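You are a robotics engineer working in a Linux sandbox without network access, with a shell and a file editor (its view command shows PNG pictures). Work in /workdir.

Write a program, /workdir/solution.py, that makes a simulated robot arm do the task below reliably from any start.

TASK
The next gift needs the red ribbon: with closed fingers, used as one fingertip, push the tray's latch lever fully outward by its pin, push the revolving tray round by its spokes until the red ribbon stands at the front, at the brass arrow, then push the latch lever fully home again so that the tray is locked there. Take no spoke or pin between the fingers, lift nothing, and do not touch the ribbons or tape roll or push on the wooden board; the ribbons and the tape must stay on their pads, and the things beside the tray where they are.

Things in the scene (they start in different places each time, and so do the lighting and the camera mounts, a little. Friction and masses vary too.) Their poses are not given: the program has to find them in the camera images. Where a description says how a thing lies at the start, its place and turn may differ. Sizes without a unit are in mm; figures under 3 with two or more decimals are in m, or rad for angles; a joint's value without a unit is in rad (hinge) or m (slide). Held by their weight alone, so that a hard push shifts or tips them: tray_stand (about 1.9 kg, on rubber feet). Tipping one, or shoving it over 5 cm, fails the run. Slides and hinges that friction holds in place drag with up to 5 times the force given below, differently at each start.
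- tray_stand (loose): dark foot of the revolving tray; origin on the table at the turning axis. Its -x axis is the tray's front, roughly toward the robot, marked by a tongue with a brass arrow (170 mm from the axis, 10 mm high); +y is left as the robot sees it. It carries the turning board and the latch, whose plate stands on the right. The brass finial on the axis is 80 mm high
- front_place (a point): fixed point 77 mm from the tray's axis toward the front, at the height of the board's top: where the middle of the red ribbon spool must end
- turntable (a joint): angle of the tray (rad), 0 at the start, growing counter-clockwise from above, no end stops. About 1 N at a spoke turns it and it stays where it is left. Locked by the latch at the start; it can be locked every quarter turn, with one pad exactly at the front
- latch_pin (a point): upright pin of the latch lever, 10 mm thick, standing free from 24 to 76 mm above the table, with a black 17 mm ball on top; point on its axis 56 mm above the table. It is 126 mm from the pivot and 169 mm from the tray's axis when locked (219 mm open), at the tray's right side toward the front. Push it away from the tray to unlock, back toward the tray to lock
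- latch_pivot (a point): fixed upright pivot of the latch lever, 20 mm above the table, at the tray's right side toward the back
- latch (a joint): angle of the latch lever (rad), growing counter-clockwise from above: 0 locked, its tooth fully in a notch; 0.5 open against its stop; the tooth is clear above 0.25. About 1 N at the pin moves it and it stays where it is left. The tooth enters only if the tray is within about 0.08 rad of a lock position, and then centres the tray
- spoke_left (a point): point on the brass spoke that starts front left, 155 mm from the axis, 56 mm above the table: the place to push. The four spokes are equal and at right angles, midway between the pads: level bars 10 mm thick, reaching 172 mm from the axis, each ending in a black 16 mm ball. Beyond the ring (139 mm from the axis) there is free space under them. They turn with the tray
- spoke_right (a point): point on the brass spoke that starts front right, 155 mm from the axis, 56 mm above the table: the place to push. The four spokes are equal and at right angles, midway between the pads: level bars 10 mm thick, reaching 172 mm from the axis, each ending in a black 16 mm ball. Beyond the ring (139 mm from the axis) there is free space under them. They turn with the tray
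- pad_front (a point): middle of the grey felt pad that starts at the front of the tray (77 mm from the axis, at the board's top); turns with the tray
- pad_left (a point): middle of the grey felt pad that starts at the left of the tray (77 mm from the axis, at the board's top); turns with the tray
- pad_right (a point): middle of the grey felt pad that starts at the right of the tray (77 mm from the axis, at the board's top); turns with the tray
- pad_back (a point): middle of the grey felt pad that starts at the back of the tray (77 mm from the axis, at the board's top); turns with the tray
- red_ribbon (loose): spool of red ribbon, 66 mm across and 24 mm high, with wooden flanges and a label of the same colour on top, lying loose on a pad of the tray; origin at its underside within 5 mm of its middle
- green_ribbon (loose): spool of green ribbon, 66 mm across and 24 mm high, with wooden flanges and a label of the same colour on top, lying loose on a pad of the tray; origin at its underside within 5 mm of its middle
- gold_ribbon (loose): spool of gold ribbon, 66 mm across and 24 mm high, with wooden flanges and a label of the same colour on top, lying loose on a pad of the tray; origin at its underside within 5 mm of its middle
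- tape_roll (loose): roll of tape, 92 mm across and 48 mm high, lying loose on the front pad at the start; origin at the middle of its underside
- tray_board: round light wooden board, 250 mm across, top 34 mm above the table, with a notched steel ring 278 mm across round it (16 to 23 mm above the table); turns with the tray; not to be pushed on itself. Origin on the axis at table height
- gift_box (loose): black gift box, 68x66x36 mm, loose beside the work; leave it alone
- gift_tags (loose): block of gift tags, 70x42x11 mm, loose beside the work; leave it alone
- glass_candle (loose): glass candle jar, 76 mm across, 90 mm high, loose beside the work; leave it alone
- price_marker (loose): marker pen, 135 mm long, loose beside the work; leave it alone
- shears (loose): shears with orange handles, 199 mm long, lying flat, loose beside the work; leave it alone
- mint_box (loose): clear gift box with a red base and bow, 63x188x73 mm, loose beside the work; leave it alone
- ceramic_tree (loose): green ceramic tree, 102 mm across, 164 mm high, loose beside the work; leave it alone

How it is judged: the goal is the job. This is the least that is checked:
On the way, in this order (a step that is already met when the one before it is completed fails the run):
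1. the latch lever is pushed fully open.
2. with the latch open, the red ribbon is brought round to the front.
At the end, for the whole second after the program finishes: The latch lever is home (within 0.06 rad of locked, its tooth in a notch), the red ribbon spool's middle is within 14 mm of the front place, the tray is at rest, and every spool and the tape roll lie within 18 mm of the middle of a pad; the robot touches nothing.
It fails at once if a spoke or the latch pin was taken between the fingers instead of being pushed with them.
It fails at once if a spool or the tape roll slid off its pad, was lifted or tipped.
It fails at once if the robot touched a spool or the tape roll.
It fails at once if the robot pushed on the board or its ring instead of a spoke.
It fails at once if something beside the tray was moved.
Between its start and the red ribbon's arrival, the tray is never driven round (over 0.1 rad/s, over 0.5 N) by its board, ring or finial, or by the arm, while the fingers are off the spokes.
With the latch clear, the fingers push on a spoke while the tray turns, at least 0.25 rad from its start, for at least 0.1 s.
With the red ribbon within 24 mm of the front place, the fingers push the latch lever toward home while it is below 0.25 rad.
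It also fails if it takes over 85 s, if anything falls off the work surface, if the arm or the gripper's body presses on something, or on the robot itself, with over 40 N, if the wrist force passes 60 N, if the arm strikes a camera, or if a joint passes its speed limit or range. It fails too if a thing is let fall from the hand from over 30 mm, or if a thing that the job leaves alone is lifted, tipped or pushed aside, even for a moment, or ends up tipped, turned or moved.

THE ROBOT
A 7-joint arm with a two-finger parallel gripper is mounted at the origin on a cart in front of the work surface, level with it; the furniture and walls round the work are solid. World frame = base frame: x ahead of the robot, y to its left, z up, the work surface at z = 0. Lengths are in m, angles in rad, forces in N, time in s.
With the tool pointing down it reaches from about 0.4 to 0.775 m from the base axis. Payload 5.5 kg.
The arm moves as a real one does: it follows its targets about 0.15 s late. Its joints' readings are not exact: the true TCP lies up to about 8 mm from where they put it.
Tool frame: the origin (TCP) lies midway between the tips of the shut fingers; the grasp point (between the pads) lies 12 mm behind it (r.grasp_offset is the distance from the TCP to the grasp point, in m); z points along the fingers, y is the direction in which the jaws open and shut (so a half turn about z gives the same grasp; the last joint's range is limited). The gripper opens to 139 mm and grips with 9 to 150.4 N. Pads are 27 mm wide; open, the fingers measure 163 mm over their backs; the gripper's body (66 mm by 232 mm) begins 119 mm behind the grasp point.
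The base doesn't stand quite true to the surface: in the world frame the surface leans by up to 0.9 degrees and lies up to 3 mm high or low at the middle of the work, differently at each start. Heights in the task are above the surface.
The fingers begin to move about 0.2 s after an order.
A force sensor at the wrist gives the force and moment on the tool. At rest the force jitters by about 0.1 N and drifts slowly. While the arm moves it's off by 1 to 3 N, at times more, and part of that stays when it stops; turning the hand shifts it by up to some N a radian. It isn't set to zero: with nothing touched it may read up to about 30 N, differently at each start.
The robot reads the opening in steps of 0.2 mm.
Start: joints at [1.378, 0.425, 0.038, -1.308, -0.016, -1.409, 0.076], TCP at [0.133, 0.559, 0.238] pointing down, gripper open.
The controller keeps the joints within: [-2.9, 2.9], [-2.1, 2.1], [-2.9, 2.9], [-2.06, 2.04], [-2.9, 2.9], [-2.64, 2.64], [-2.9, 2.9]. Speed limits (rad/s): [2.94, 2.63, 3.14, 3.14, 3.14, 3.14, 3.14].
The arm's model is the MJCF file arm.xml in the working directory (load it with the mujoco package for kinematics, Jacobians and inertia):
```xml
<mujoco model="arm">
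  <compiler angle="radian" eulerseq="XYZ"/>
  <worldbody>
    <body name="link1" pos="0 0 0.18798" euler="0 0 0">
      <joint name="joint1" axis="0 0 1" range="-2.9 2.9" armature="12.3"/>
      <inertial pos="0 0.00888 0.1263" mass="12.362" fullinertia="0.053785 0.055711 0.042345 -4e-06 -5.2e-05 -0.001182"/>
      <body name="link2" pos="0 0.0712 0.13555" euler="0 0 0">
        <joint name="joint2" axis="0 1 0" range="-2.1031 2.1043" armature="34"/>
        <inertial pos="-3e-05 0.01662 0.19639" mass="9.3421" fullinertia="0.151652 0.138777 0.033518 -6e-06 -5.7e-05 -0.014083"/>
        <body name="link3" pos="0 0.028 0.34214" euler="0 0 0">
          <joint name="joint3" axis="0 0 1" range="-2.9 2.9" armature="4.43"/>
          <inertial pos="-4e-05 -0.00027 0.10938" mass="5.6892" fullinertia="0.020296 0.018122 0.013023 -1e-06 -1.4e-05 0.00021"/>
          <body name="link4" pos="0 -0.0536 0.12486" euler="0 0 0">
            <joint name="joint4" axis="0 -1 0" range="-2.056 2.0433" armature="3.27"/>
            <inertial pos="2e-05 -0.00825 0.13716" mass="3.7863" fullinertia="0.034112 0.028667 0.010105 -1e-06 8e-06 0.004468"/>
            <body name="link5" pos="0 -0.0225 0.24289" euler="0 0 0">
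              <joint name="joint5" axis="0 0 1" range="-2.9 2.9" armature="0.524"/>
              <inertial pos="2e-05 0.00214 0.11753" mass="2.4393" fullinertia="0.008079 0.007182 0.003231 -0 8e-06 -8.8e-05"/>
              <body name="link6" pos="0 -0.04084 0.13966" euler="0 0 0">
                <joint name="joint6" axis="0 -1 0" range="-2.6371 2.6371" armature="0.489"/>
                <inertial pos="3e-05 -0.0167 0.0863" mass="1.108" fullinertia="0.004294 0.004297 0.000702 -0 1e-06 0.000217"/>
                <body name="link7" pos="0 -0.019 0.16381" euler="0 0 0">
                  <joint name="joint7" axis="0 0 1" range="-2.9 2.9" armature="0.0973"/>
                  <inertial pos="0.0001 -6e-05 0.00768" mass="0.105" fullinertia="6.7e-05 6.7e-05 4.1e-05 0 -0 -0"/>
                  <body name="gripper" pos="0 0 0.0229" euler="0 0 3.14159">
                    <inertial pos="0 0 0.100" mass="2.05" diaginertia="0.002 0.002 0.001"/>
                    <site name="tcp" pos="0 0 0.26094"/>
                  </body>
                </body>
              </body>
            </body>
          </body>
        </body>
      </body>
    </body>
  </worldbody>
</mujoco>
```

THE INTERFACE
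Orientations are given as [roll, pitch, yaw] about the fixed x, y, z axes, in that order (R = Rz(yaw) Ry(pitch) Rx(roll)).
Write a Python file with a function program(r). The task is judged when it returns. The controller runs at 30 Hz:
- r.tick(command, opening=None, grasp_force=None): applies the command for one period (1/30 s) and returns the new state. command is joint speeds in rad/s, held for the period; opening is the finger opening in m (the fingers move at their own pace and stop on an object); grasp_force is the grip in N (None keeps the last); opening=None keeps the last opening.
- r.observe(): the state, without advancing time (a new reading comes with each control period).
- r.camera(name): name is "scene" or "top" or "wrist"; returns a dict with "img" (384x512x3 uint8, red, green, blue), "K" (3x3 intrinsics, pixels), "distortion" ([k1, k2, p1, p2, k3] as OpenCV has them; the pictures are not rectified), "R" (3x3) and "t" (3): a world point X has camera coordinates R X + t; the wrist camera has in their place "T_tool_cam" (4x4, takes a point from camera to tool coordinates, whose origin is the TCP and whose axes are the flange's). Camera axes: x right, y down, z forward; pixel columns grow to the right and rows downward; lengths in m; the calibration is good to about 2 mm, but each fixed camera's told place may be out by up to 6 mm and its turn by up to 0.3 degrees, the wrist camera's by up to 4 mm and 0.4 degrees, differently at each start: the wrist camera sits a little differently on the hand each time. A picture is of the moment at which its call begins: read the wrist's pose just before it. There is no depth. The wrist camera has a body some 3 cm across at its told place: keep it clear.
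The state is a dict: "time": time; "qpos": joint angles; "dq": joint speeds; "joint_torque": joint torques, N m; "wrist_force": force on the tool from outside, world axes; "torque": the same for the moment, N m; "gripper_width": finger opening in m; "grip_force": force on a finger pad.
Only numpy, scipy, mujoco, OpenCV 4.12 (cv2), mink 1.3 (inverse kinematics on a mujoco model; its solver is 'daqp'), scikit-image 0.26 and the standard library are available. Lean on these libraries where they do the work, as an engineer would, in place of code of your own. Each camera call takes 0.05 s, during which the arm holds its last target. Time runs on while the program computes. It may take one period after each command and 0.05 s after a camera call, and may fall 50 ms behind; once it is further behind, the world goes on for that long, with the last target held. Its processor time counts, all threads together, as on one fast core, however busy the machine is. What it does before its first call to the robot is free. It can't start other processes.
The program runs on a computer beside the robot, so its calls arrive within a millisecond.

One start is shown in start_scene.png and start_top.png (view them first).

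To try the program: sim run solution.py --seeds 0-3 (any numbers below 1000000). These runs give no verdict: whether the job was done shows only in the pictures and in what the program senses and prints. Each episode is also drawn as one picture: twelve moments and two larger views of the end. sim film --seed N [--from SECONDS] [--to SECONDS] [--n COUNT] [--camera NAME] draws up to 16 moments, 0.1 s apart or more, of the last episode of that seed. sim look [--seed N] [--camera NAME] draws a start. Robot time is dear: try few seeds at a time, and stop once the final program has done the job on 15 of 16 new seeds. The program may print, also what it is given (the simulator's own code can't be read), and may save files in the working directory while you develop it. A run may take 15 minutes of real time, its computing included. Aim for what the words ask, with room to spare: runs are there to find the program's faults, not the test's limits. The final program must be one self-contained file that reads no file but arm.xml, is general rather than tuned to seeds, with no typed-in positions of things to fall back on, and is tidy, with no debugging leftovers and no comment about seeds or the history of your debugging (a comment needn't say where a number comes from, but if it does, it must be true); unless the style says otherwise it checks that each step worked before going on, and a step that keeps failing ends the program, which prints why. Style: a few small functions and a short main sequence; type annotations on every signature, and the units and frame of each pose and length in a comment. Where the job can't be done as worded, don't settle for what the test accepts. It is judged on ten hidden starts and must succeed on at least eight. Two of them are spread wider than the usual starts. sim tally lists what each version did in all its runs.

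View /workdir/start_scene.png

View /workdir/start_top.png

```bash
cd /workdir; ls -la; sim --help; nproc; python -V
```

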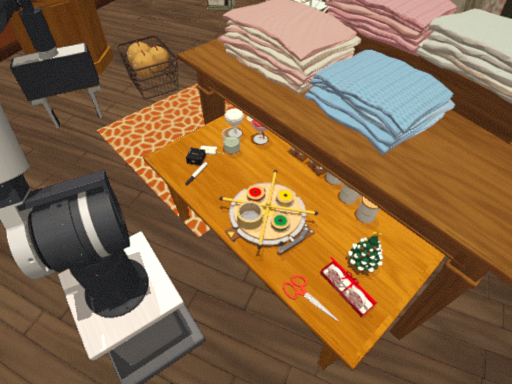

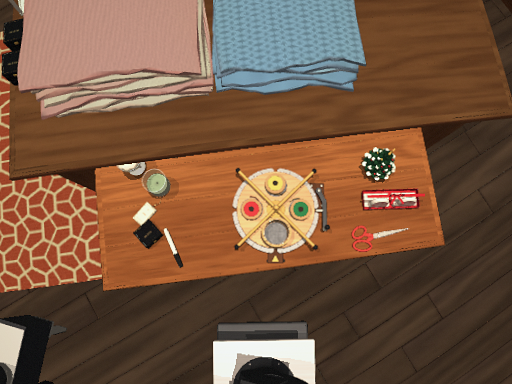

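```text
total 668
drwxr-xr-x  3 agent agent   4096 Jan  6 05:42 .
drwxr-xr-x 23 root  root    4096 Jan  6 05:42 ..
-rw-r--r--  1 agent agent   2420 Jan  1  1970 arm.xml
drwxr-xr-x  2 agent agent   4096 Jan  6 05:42 pics
-rw-r--r--  1 agent agent 369336 Jan  1  1970 start_scene.png
-rw-r--r--  1 agent agent 292252 Jan  1  1970 start_top.png
usage: sim [-h] {run,look,film,tally} ...

positional arguments:
  {run,look,film,tally}

options:
  -h, --help            show this help message and exit
4
Python 3.13.15
```

```bash
cd /workdir; ls pics; for c in run look film tally; do sim $c --help; done; python -c "
import cv2
im=cv2.imread('start_top.png');print(im.shape)
cv2.imwrite('pics/z.png',cv2.resize(im[140:290,200:360],None,fx=6,fy=6,interpolation=cv2.INTER_CUBIC))"
```

View /workdir/pics/z.png

```text
usage: sim run [-h] [--seeds SEEDS] [--film] program

positional arguments:
  program

options:
  -h, --help     show this help message and exit
  --seeds SEEDS
  --film
usage: sim look [-h] [--seed SEED] [--camera CAMERA]

options:
  -h, --help       show this help message and exit
  --seed SEED
  --camera CAMERA
usage: sim film [-h] [--seed SEED] [--from START] [--to STOP] [--n N]
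                [--camera CAMERA]

options:
  -h, --help       show this help message and exit
  --seed SEED
  --from START
  --to STOP
  --n N
  --camera CAMERA
usage: sim tally [-h] [program]

positional arguments:
  program

options:
  -h, --help  show this help message and exit
(384, 512, 3)
```

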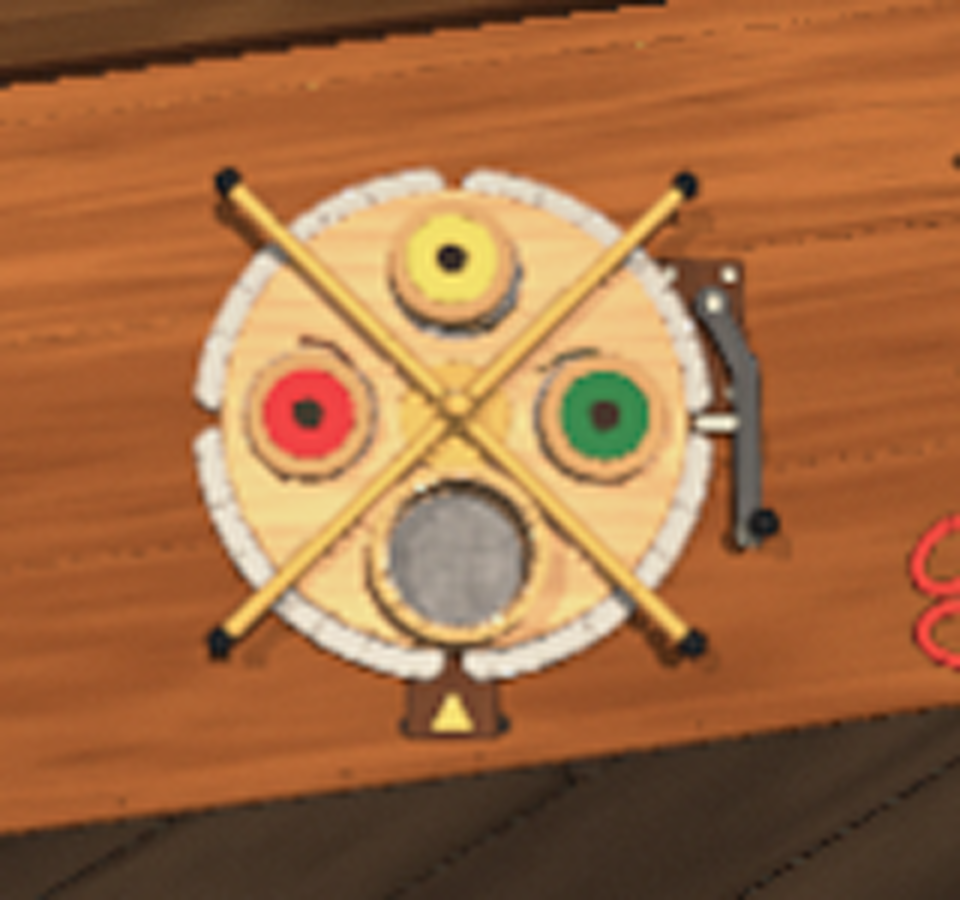

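```bash
cd /workdir; for s in 0 1 2 3 4 5; do sim look --seed $s --camera top; done; sim look --seed 0 --camera wrist; ls pics
```

```text
picture: /workdir/pics/look_1.png
picture: /workdir/pics/look_2.png
picture: /workdir/pics/look_3.png
picture: /workdir/pics/look_4.png
picture: /workdir/pics/look_5.png
picture: /workdir/pics/look_6.png
picture: /workdir/pics/look_7.png
look_1.png
look_2.png
look_3.png
look_4.png
look_5.png
look_6.png
look_7.png
z.png
```

```bash
cd /workdir; python -c "
import cv2,numpy as np
ims=[cv2.imread(f'pics/look_{i}.png') for i in range(1,8)];print([i.shape for i in ims])
cv2.imwrite('pics/z.png',np.vstack([np.hstack(ims[:3]),np.hstack(ims[3:6])]))"
```

View /workdir/pics/z.png

View /workdir/pics/look_7.png

```text
[(384, 512, 3), (384, 512, 3), (384, 512, 3), (384, 512, 3), (384, 512, 3), (384, 512, 3), (384, 512, 3)]
```

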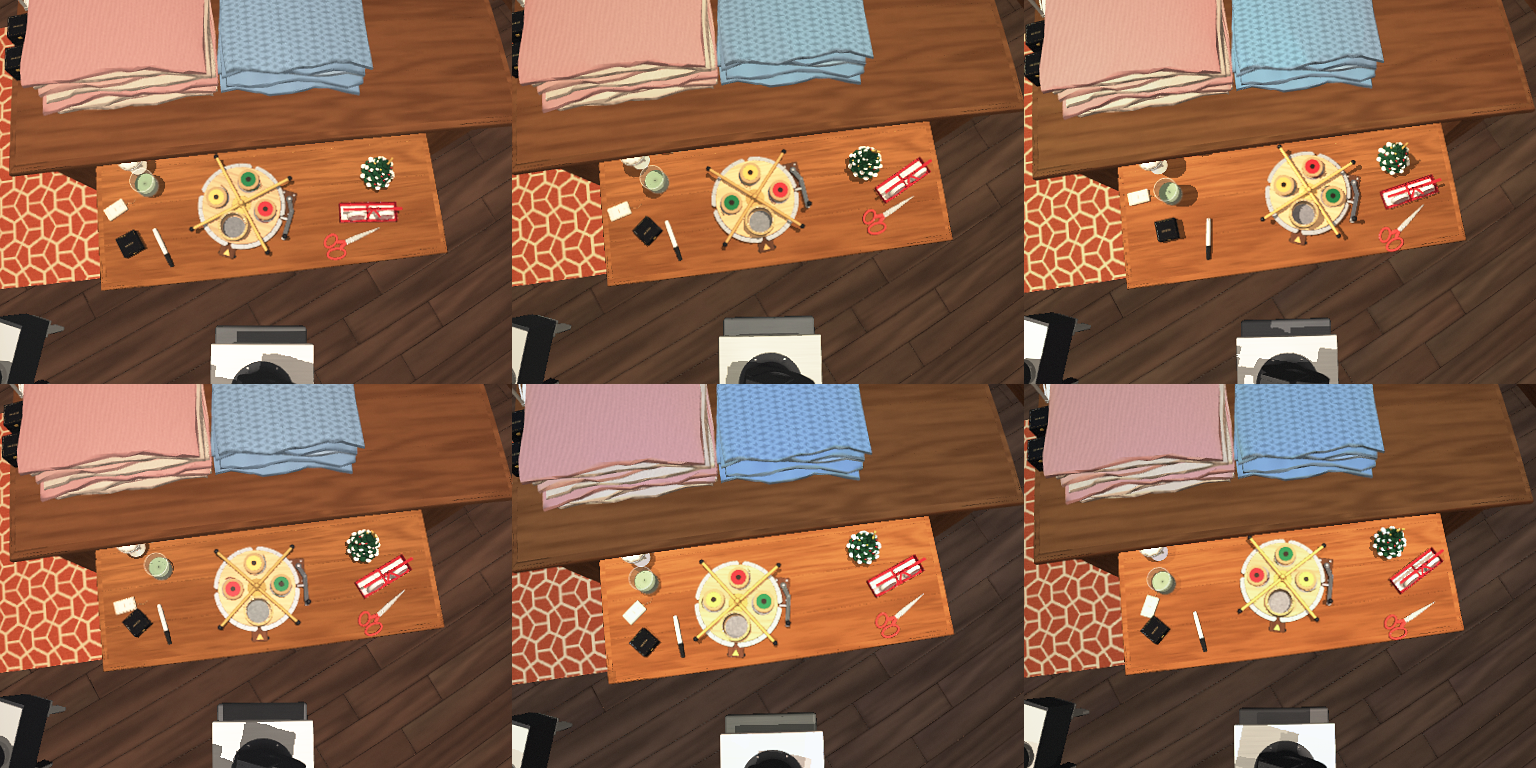

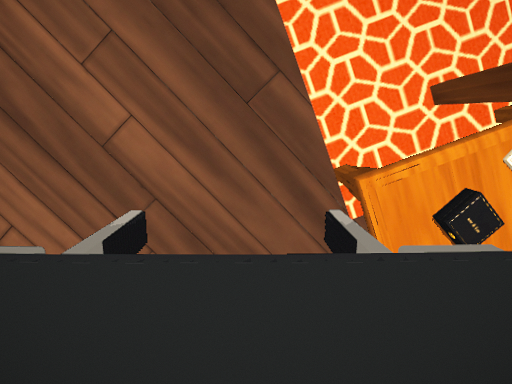

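```bash
cd /workdir; mkdir -p dev data; cat > dev/probe0.py <<'E'
import pickle, numpy as np, time
def program(r):
    d={n:r.camera(n) for n in ("top","scene","wrist")}
    d['s']=r.observe()
    for i in range(60): s=r.tick(np.zeros(7),opening=0.0,grasp_force=40)
    d['wrist2']=r.camera('wrist'); d['s2']=s
    pickle.dump(d,open(f'data/p0_{int(time.time()*1000)}.pkl','wb'))
    np.set_printoptions(precision=4,suppress=True)
    for n in ("top","scene","wrist"):
        print(n,{k:v for k,v in d[n].items() if k!='img'})
    print(d['s'],s,r.grasp_offset,[a for a in dir(r) if a[0]!='_'])
E
time sim run dev/probe0.py --seeds 0; ls data pics
```

```text
seed 0: ran (3.5 s)
  peaks (forces smoothed over 0.04 s; joint_speed as a share of its limit): {'wrist_N': 0.04, 'joint_speed': 0.0}
  printed:
    top {'K': array([[425.5335,   0.    , 256.0163],
           [  0.    , 425.5335, 206.1463],
           [  0.    ,   0.    ,   1.    ]]), 'distortion': array([-0.1274,  0.    ,  0.    ,  0.    ,  0.    ]), 'R': array([[ 0.0026, -1.    , -0.006 ],
           [-0.9845, -0.0015, -0.1756],
           [ 0.1756,  0.0064, -0.9844]]), 't': array([0.0195, 0.5804, 1.2795])}
    scene {'K': array([[331.3377,   0.    , 260.132 ],
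           [  0.    , 331.3377, 194.2484],
           [  0.    ,   0.    ,   1.    ]]), 'distortion': array([-0.0706,  0.    ,  0.    ,  0.    ,  0.    ]), 'R': array([[ 0.7676, -0.6403, -0.0282],
           [-0.5066, -0.5792, -0.6387],
           [ 0.3926,  0.5046, -0.769 ]]), 't': array([-0.4249,  0.316 ,  1.0399])}
    wrist {'K': array([[320.143 ,   0.    , 252.4037],
           [  0.    , 320.143 , 195.0323],
           [  0.    ,   0.    ,   1.    ]]), 'distortion': array([-0.0465,  0.    ,  0.    ,  0.    ,  0.    ]), 'T_tool_cam': array([[-0.0009, -0.98  , -0.1992,  0.0714],
           [ 1.    , -0.0008, -0.0002,  0.0147],
           [ 0.0001, -0.1992,  0.98  , -0.2413],
           [ 0.    ,  0.    ,  0.    ,  1.    ]])}
    {'time': 0.15, 'qpos': array([ 1.3776,  0.4254,  0.0377, -1.309 , -0.0155, -1.4088,  0.0764]), 'dq': array([-0.0012, -0.0005,  0.0001, -0.0008,  0.0006, -0.0003,  0.0005]), 'joint_torque': array([ -0.0143, -62.5731,  -3.2891,  25.7027,  -1.906 ,  -0.0566,
             0.008 ]), 'wrist_force': array([  8.5857,  16.6294, -27.8021]), 'torque': array([ 0.431 , -0.5448, -0.1655]), 'grip_force': 0.0, 'gripper_width': 0.138672} {'time': 2.15, 'qpos': array([ 1.3776,  0.4254,  0.0377, -1.309 , -0.0155, -1.4088,  0.0764]), 'dq': array([-0.0003, -0.0001,  0.    , -0.0002,  0.0009,  0.0001,  0.0001]), 'joint_torque': array([  0.0013, -62.571 ,  -3.295 ,  25.6989,  -1.9162,  -0.0811,
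            -0.0022]), 'wrist_force': array([  8.6779,  16.6421, -27.9071]), 'torque': array([ 0.4347, -0.5154, -0.1651]), 'grip_force': 0.0, 'gripper_width': 0.000432} 0.0115 ['Unreachable', 'camera', 'grasp_offset', 'observe', 'tick']
seed 0 drawn, picture: /workdir/pics/film_1_0.png
1 run
data:
p0_1799214186312.pkl

pics:
film_1_0.png
look_1.png
look_2.png
look_3.png
look_4.png
look_5.png
look_6.png
look_7.png
z.png

real	0m11.424s
user	0m0.024s
sys	0m0.008s
```

```bash
cd /workdir; cat > dev/a.py <<'E'
import pickle,glob,cv2,numpy as np,mujoco
np.set_printoptions(precision=4,suppress=True)
d=pickle.load(open(glob.glob('data/p0_*')[0],'rb'))
up=lambda i:cv2.resize(i[...,::-1],None,fx=2,fy=2,interpolation=cv2.INTER_CUBIC)
cv2.imwrite('pics/z.png',np.vstack([np.hstack([up(d['top']['img']),up(d['scene']['img'])]),np.hstack([up(d['wrist']['img']),up(d['wrist2']['img'])])]))
m=mujoco.MjModel.from_xml_path('arm.xml');D=mujoco.MjData(m);D.qpos[:]=d['s']['qpos'];mujoco.mj_forward(m,D)
print(D.site_xpos,D.site_xmat.reshape(3,3),D.xpos)
for n in('top','scene'):print(-d[n]['R'].T@d[n]['t'])
E
python dev/a.py
```

View /workdir/pics/z.png

View /workdir/pics/film_1_0.png

```text
[[0.1325 0.5591 0.2379]] [[ 0.2307  0.973  -0.0004]
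 [ 0.973  -0.2307 -0.0013]
 [-0.0013 -0.0001 -1.    ]] [[ 0.      0.      0.    ]
 [ 0.      0.      0.188 ]
 [-0.0699  0.0137  0.3235]
 [-0.0702  0.1576  0.6352]
 [-0.0074  0.1997  0.7481]
 [ 0.0521  0.4329  0.7082]
 [ 0.1139  0.5626  0.6855]
 [ 0.1326  0.5595  0.5217]
 [ 0.1326  0.5595  0.4988]]
[0.3467 0.0122 1.3617]
[ 0.078  -0.6137  0.9894]
```

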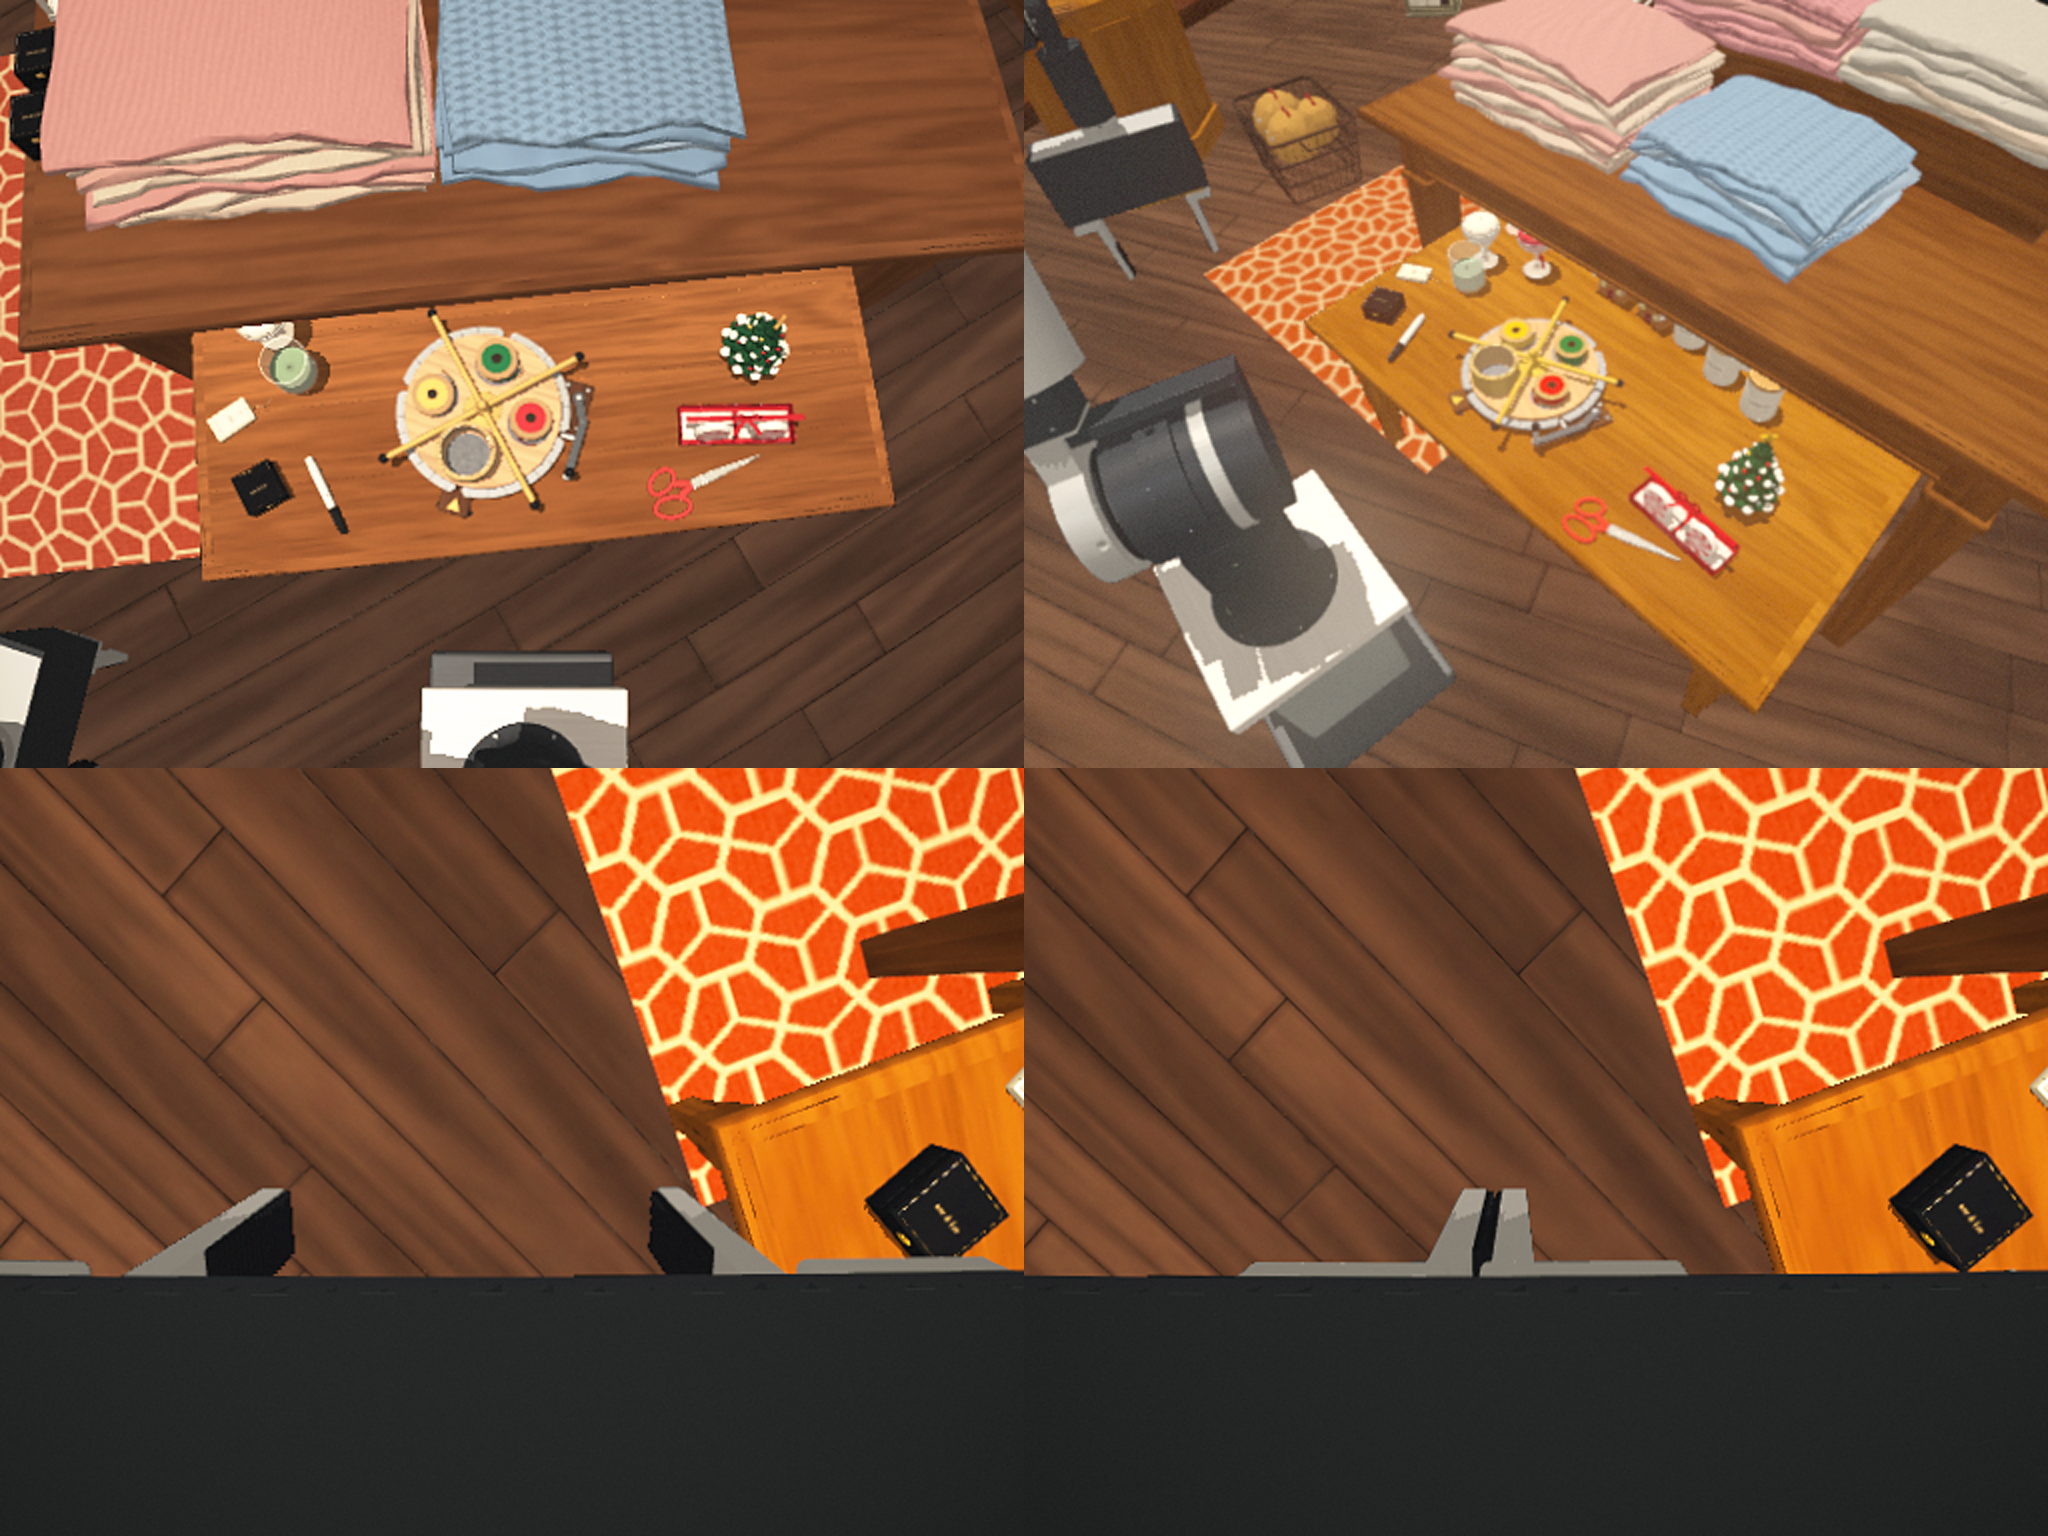

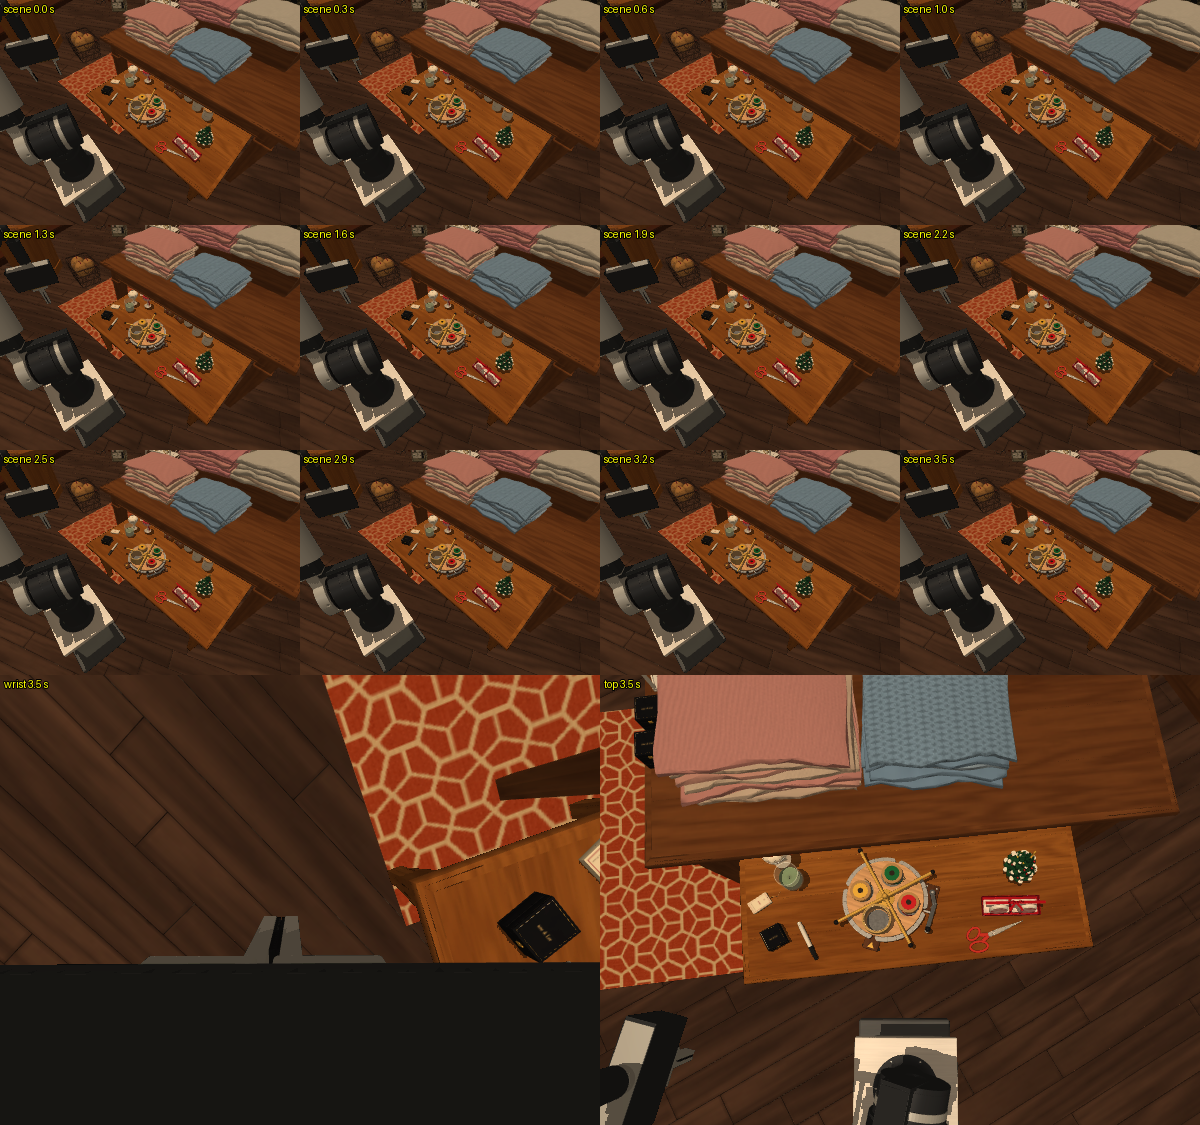

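```bash
cd /workdir; cat > dev/b.py <<'E'
import pickle,glob,cv2,numpy as np,mujoco
np.set_printoptions(precision=4,suppress=True)
d=pickle.load(open(glob.glob('data/p0_*')[0],'rb'))
def ray(c,uv):
    n=cv2.undistortPoints(np.array([[uv]],float),c['K'],c['distortion'])[0,0]
    v=c['R'].T@np.r_[n,1];return -c['R'].T@c['t'],v/np.linalg.norm(v)
def tri(a,b):
    o1,v1=ray(d['top'],np.array(a)/2-.25);o2,v2=ray(d['scene'],(np.array(b)-[1024,0])/2-.25)
    s=np.linalg.lstsq(np.c_[v1,-v2],o2-o1,rcond=None)[0];return (o1+s[0]*v1+o2+s[1]*v2)/2,np.linalg.norm(o1+s[0]*v1-o2-s[1]*v2)
def onz(c,a,z):
    o,v=ray(d[c],np.array(a)/2-.25);return o+v*(z-o[2])/v[2]
p=tri((20,347),(1360,108));print('corner',p)
for a in[(200,332),(430,308),(850,266),(1020,250)]:print(onz('top',a,p[0][2]))
print('blue',tri((720,187),(1790,280)),tri((745,135),(1795,240)))
print('ball',tri((433,313),(1565,299)),tri((580,357),(1620,382)),tri((537,506),(1497,446)),tri((383,458),(1451,333)))
print('pin',onz('top',(572,474),.08),'piv',onz('top',(579,397),.02))
print('table',onz('top',(203,579),0),onz('top',(893,503),0),'tree',onz('top',(755,345),.08),'candle',onz('top',(285,365),.09))
print('glass',tri((268,325),(1480,222)))
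w=d['wrist2'];T=w['T_tool_cam']
for a in[(1463,1189),(1487,1189),(1502,1189),(1525,1189),(1428,1262),(1533,1262),(1238,1275),(1688,1275)]:
    uv=(np.array(a)-[1024,768])/2-.25
    n=cv2.undistortPoints(np.array([[uv]],float),w['K'],w['distortion'])[0,0];v=T[:3,:3]@np.r_[n,1];o=T[:3,3]
    print(a,o+v*(0-o[2])/v[2],o+v*(.0135-o[0])/v[0])
cv2.imwrite('pics/z.png',np.hstack([cv2.resize(d['scene']['img'][10:160,0:130,::-1],None,fx=6,fy=6,interpolation=cv2.INTER_CUBIC),cv2.resize(w['img'][150:300,170:300,::-1],None,fx=6,fy=6,interpolation=cv2.INTER_CUBIC)]))
E
python dev/b.py
```

View /workdir/pics/z.png

```text
corner (array([0.6188, 0.6723, 0.3236]), np.float64(0.0014662677392460095))
[0.637  0.4219 0.3236]
[0.667  0.1243 0.3236]
[ 0.7277 -0.4222  0.3236]
[ 0.7572 -0.6688  0.3236]
blue (array([ 0.8367, -0.2552,  0.3212]), np.float64(1.1120624433234268e-05)) (array([ 0.8494, -0.2556,  0.4021]), np.float64(0.04295454864987928))
ball (array([0.7363, 0.1482, 0.0655]), np.float64(0.004634709573481879)) (array([ 0.6662, -0.0843,  0.0634]), np.float64(0.0025773519044507334)) (array([ 0.4337, -0.0162,  0.0061]), np.float64(0.00962679604041219)) (array([0.504 , 0.2206, 0.0679]), np.float64(0.005643866447848954))
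pin [ 0.4815 -0.0696  0.08  ] piv [ 0.612  -0.0858  0.02  ]
table [0.3171 0.5185 0.    ] [ 0.4406 -0.602   0.    ] tree [ 0.6838 -0.3592  0.08  ] candle [0.6483 0.3736 0.09  ]
glass (array([0.6996, 0.3871, 0.1431]), np.float64(0.004515729134638635))
(1463, 1189) [ 0.0103 -0.0112  0.    ] [ 0.0135 -0.0098 -0.0126]
(1487, 1189) [ 0.0103 -0.0018  0.    ] [ 0.0135 -0.001  -0.0127]
(1502, 1189) [0.0103 0.004  0.    ] [ 0.0135  0.0046 -0.0127]
(1525, 1189) [0.0103 0.0129 0.    ] [ 0.0135  0.013  -0.0127]
(1428, 1262) [-0.0197 -0.0258  0.    ] [ 0.0135 -0.0111 -0.0879]
(1533, 1262) [-0.0197  0.016   0.    ] [ 0.0135  0.0155 -0.0879]
(1238, 1275) [-0.0256 -0.1032  0.    ] [ 0.0135 -0.0557 -0.0972]
(1688, 1275) [-0.0254  0.0782  0.    ] [ 0.0135  0.0527 -0.0969]
```

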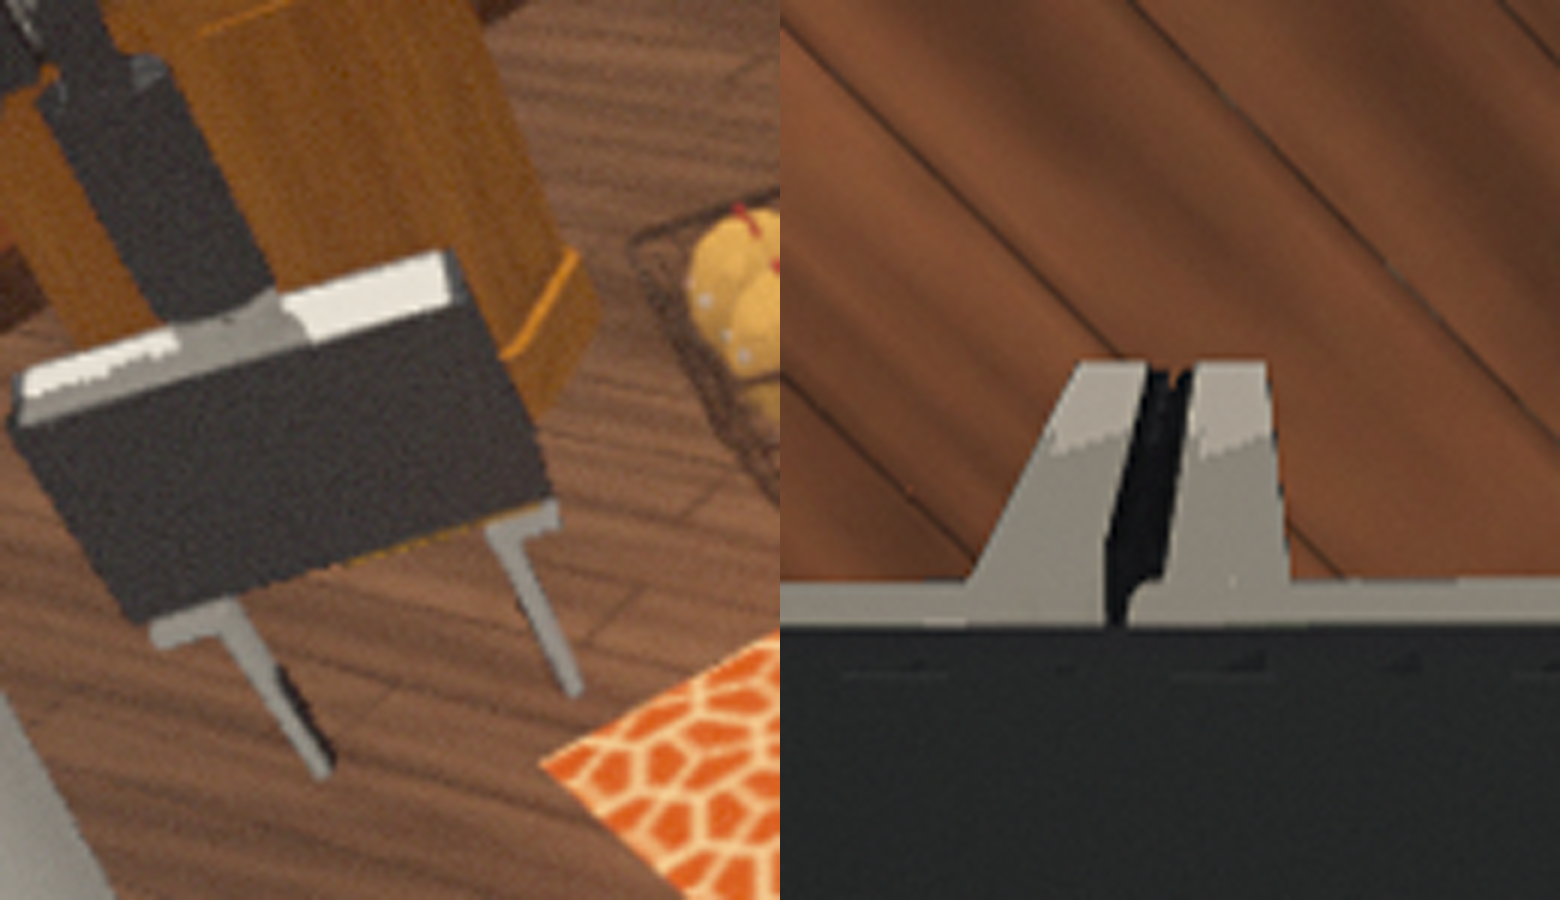

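```bash
cd /workdir; mkdir -p data/look; time (for s in $(seq 0 39); do p=$(sim look --seed $s --camera top | awk '{print $2}'); mv $p data/look/top_$s.png; done); python -c "
import cv2,numpy as np
ims=[cv2.imread(f'data/look/top_{i}.png')[120:290,160:400] for i in range(40)]
cv2.imwrite('pics/z.png',np.vstack([np.hstack(ims[i*8:i*8+8]) for i in range(5)]))"
```

View /workdir/pics/z.png

```text

real	2m0.269s
user	0m1.268s
sys	0m0.402s
```

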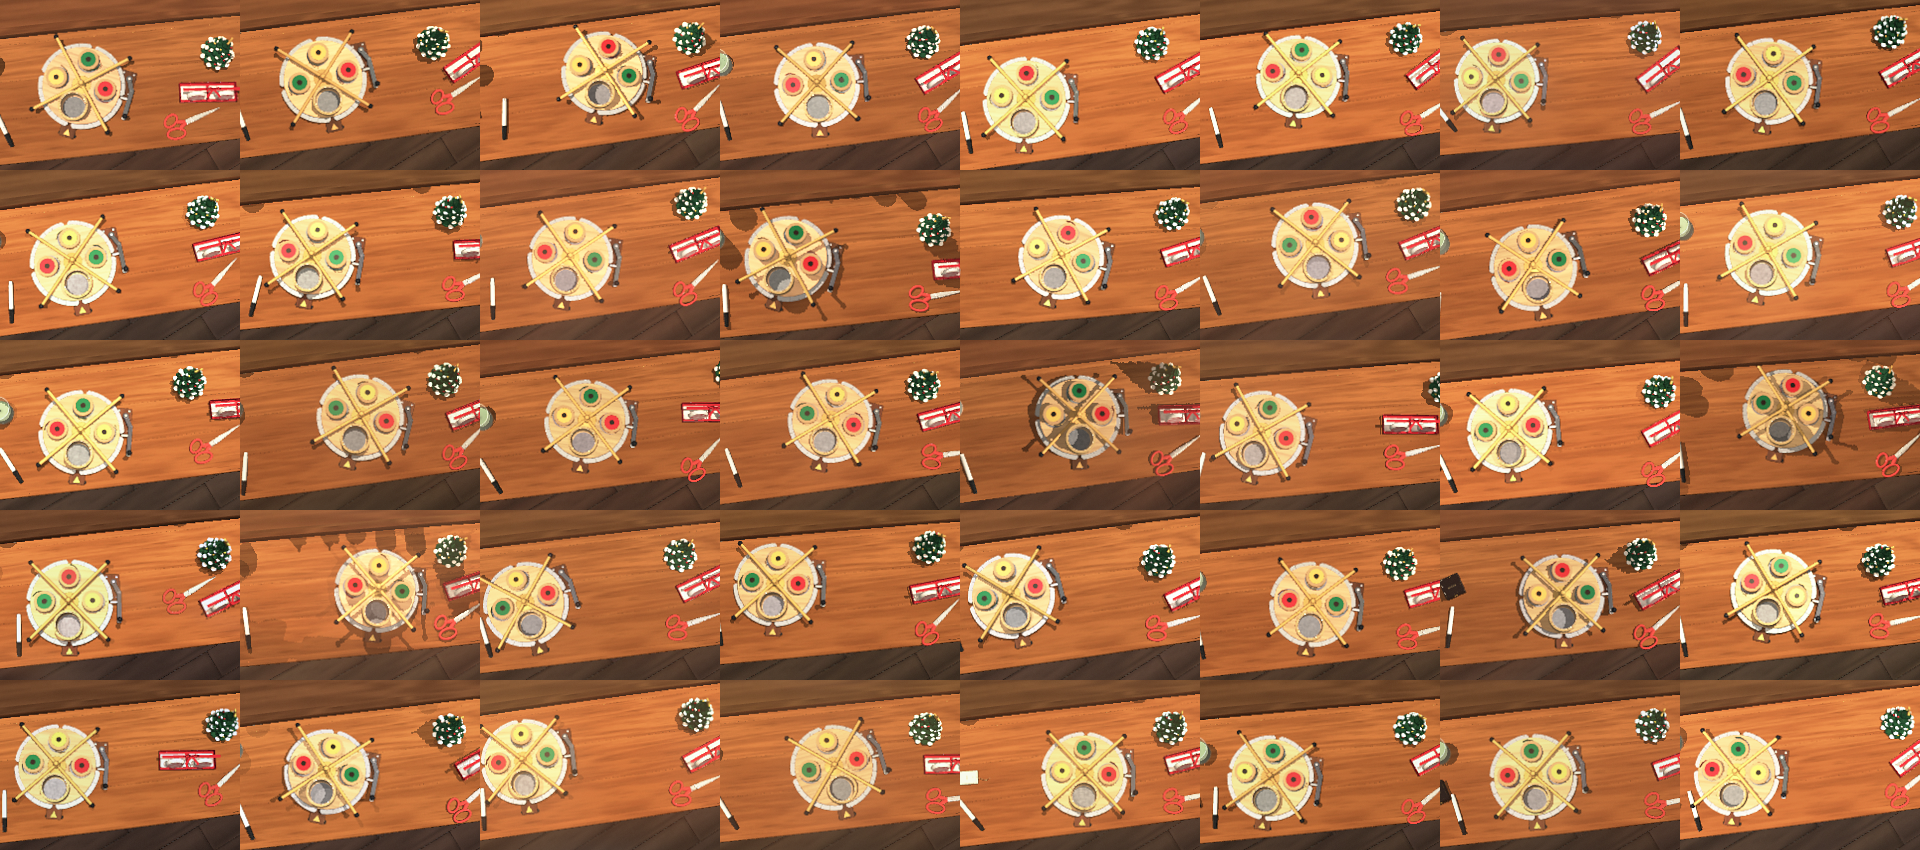

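```bash
cd /workdir; cat > dev/core.py <<'E'
from dataclasses import dataclass
import cv2, mink, mujoco, numpy as np
from scipy.spatial.transform import Rotation
cv2.setNumThreads(1)
DT=1/30
@dataclass
class View:
    img: np.ndarray; K: np.ndarray; dist: np.ndarray; R: np.ndarray; t: np.ndarray
    def project(self,p):
        c=p@self.R.T+self.t; n=c[...,:2]/c[...,2:]
        r2=(n**2).sum(-1,keepdims=True)
        return n*(1+self.dist[0]*r2)*np.diag(self.K)[:2]+self.K[:2,2]
    def sample(self,p):
        return cv2.remap(self.img,self.project(p).astype(np.float32),None,cv2.INTER_LINEAR).astype(np.float32)
def polar(r,a,z=0.):
    return np.stack(np.broadcast_arrays(r*np.cos(a),r*np.sin(a),z),-1)
def grid(c,half,step):
    s=np.arange(-round(half/step),round(half/step)+1)*step
    return c+np.stack(np.broadcast_arrays(s[:,None],s[None,:],0.),-1)
def coarse(v):
    g=grid(np.array([.6,0,.023]),.5,.003)
    p=v.sample(g); grey=(p.min(-1)+1)/(p.max(-1)+8)
    rad=np.linalg.norm(grid(np.zeros(3),.162,.003),axis=-1)
    k=((rad>.127)&(rad<.139)).astype(np.float32); o=((rad>.143)&(rad<.162)).astype(np.float32)
    sc=cv2.filter2D(grey,-1,k/k.sum()-o/o.sum())
    i=np.unravel_index(sc.argmax(),sc.shape); c=g[i]*[1,1,0]
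    s2=sc.copy(); s2[np.linalg.norm(g-g[i],axis=-1)<.05]=-1
    yaws=np.radians(np.arange(-45,45,.5))
    a=yaws[:,None]+np.pi/4+np.arange(4)*np.pi/2
    b=lambda r:np.log(v.sample(c+polar(r,a,.056)).max(-1)+10)
    ys=(b(.147)+b(.155)-b(.170)-b(.174)).mean(1)/2
    return c,yaws[ys.argmax()],sc.max(),s2.max(),ys.max()
class Arm:
    def __init__(s,r):
        s.r=r; s.m=mujoco.MjModel.from_xml_path('arm.xml'); s.st=r.observe()
        s.cfg=mink.Configuration(s.m,s.st['qpos']); s.meas=mink.Configuration(s.m)
        s.task=mink.FrameTask('tcp','site',1.,.5,lm_damping=1e-3)
        s.post=mink.PostureTask(s.m,cost=np.array([0,0,2e-2,0,0,0,0])); s.post.set_target(np.zeros(7))
        s.lim=[mink.ConfigurationLimit(s.m,min_distance_from_limits=.03),mink.VelocityLimit(s.m,{f'joint{i}':1.5 for i in range(1,8)})]
        s.log=[]
    def pose(s):
        s.meas.update(s.st['qpos']); return s.meas.get_transform_frame_to_world('tcp','site')
    def target(s): return s.cfg.get_transform_frame_to_world('tcp','site')
    def step(s,T):
        s.task.set_target(T)
        v=mink.solve_ik(s.cfg,[s.task,s.post],DT,'daqp',damping=1e-6,limits=s.lim)
        s.cfg.integrate_inplace(v,DT); s.st=s.r.tick(v,opening=0.,grasp_force=40.)
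        s.log.append(np.r_[s.st['time'],s.cfg.q,s.st['qpos'],s.st['wrist_force'],s.target().translation(),s.pose().translation()])
    def move(s,T,dur):
        A=s.target(); n=int(dur/DT)
        for u in np.arange(1,n+1)/n:
            u=u**3*(10-15*u+6*u*u)
            s.step(mink.SE3.from_rotation_and_translation(A.rotation().interpolate(T.rotation(),u),(1-u)*A.translation()+u*T.translation()))
    def hold(s,d):
        T=s.target()
        for _ in range(int(d/DT)): s.step(T)
    def view(s,n):
        s.st=s.r.observe(); T=s.pose().as_matrix(); c=s.r.camera(n)
        if n=='wrist':
            W=np.linalg.inv(T@c['T_tool_cam']); c['R'],c['t']=W[:3,:3],W[:3,3]
        v=View(c['img'],c['K'],c['distortion'],c['R'],c['t']); v.T=T; return v
def hand(p,heading,lean):
    R=Rotation.from_euler('xyz',[np.pi,-lean,heading]).as_matrix()
    return mink.SE3.from_rotation_and_translation(mink.SO3.from_matrix(R),np.array(p,float))
E
cat > dev/c.py <<'E'
import sys;sys.path.insert(0,'dev')
from core import *
import pickle,glob
np.set_printoptions(precision=3,suppress=True)
d=pickle.load(open(glob.glob('data/p0_*')[0],'rb'))['top']
for s in range(40):
    v=View(cv2.imread(f'data/look/top_{s}.png')[...,::-1].copy(),d['K'],d['distortion'],d['R'],d['t'])
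    c,y,a,b,e=coarse(v);print(s,c,round(np.degrees(y),1),np.array([a,b,e]))
E
python dev/c.py
```

```text
0 [0.591 0.069 0.   ] -17.5 [0.434 0.158 1.413]
1 [0.612 0.066 0.   ] 14.0 [0.419 0.147 1.265]
2 [ 0.633 -0.069  0.   ] -12.5 [0.381 0.166 1.543]
3 [0.594 0.021 0.   ] 3.0 [0.445 0.175 1.414]
4 [0.543 0.117 0.   ] -2.0 [0.496 0.116 1.37 ]
5 [0.621 0.015 0.   ] -6.5 [0.403 0.158 1.403]
6 [0.606 0.15  0.   ] -5.5 [0.442 0.157 1.175]
7 [0.606 0.045 0.   ] -7.5 [0.469 0.16  1.117]
8 [0.567 0.096 0.   ] 10.5 [0.466 0.11  1.509]
9 [0.588 0.099 0.   ] -11.0 [0.428 0.131 1.501]
10 [0.582 0.042 0.   ] -10.5 [0.359 0.132 1.119]
11 [0.582 0.114 0.   ] -16.0 [0.41  0.137 1.496]
12 [0.585 0.006 0.   ] -16.0 [0.413 0.204 1.516]
13 [ 0.624 -0.039  0.   ] 7.5 [0.444 0.139 0.968]
14 [0.552 0.033 0.   ] 12.0 [0.424 0.167 1.363]
15 [0.6   0.048 0.   ] -15.0 [0.483 0.116 0.872]
16 [0.57  0.069 0.   ] -4.5 [0.42  0.136 1.521]
17 [ 0.618 -0.057  0.   ] -16.0 [0.395 0.13  0.959]
18 [ 0.606 -0.012  0.   ] -8.5 [0.345 0.147 1.477]
19 [ 0.606 -0.024  0.   ] -13.5 [0.352 0.147 1.363]
20 [ 0.618 -0.048  0.   ] 2.5 [0.382 0.141 1.494]
21 [0.567 0.132 0.   ] -15.5 [0.374 0.129 1.125]
22 [0.576 0.108 0.   ] 4.5 [0.412 0.137 1.414]
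23 [ 0.639 -0.006  0.   ] -12.5 [0.355 0.171 1.462]
24 [0.567 0.108 0.   ] -0.5 [0.517 0.136 1.362]
25 [ 0.609 -0.108  0.   ] -5.5 [0.334 0.111 0.994]
26 [0.564 0.183 0.   ] 18.0 [0.387 0.118 1.228]
27 [0.627 0.153 0.   ] -3.0 [0.39  0.142 1.672]
28 [0.591 0.165 0.   ] 13.0 [0.493 0.136 1.38 ]
29 [ 0.564 -0.03   0.   ] -8.0 [0.388 0.153 1.731]
30 [ 0.588 -0.06   0.   ] 2.5 [0.381 0.146 1.412]
31 [0.606 0.03  0.   ] -14.0 [0.451 0.133 1.351]
32 [0.588 0.147 0.   ] -3.0 [0.476 0.168 1.621]
33 [0.57  0.051 0.   ] -11.5 [0.443 0.143 1.537]
34 [0.603 0.189 0.   ] 6.5 [0.428 0.105 0.933]
35 [ 0.585 -0.033  0.   ] 15.0 [0.389 0.122 1.035]
36 [ 0.564 -0.069  0.   ] -2.5 [0.393 0.102 1.222]
37 [0.552 0.105 0.   ] -10.0 [0.432 0.141 1.578]
38 [0.555 0.03  0.   ] 5.0 [0.428 0.12  1.171]
39 [0.564 0.147 0.   ] -5.0 [0.437 0.143 1.467]
```

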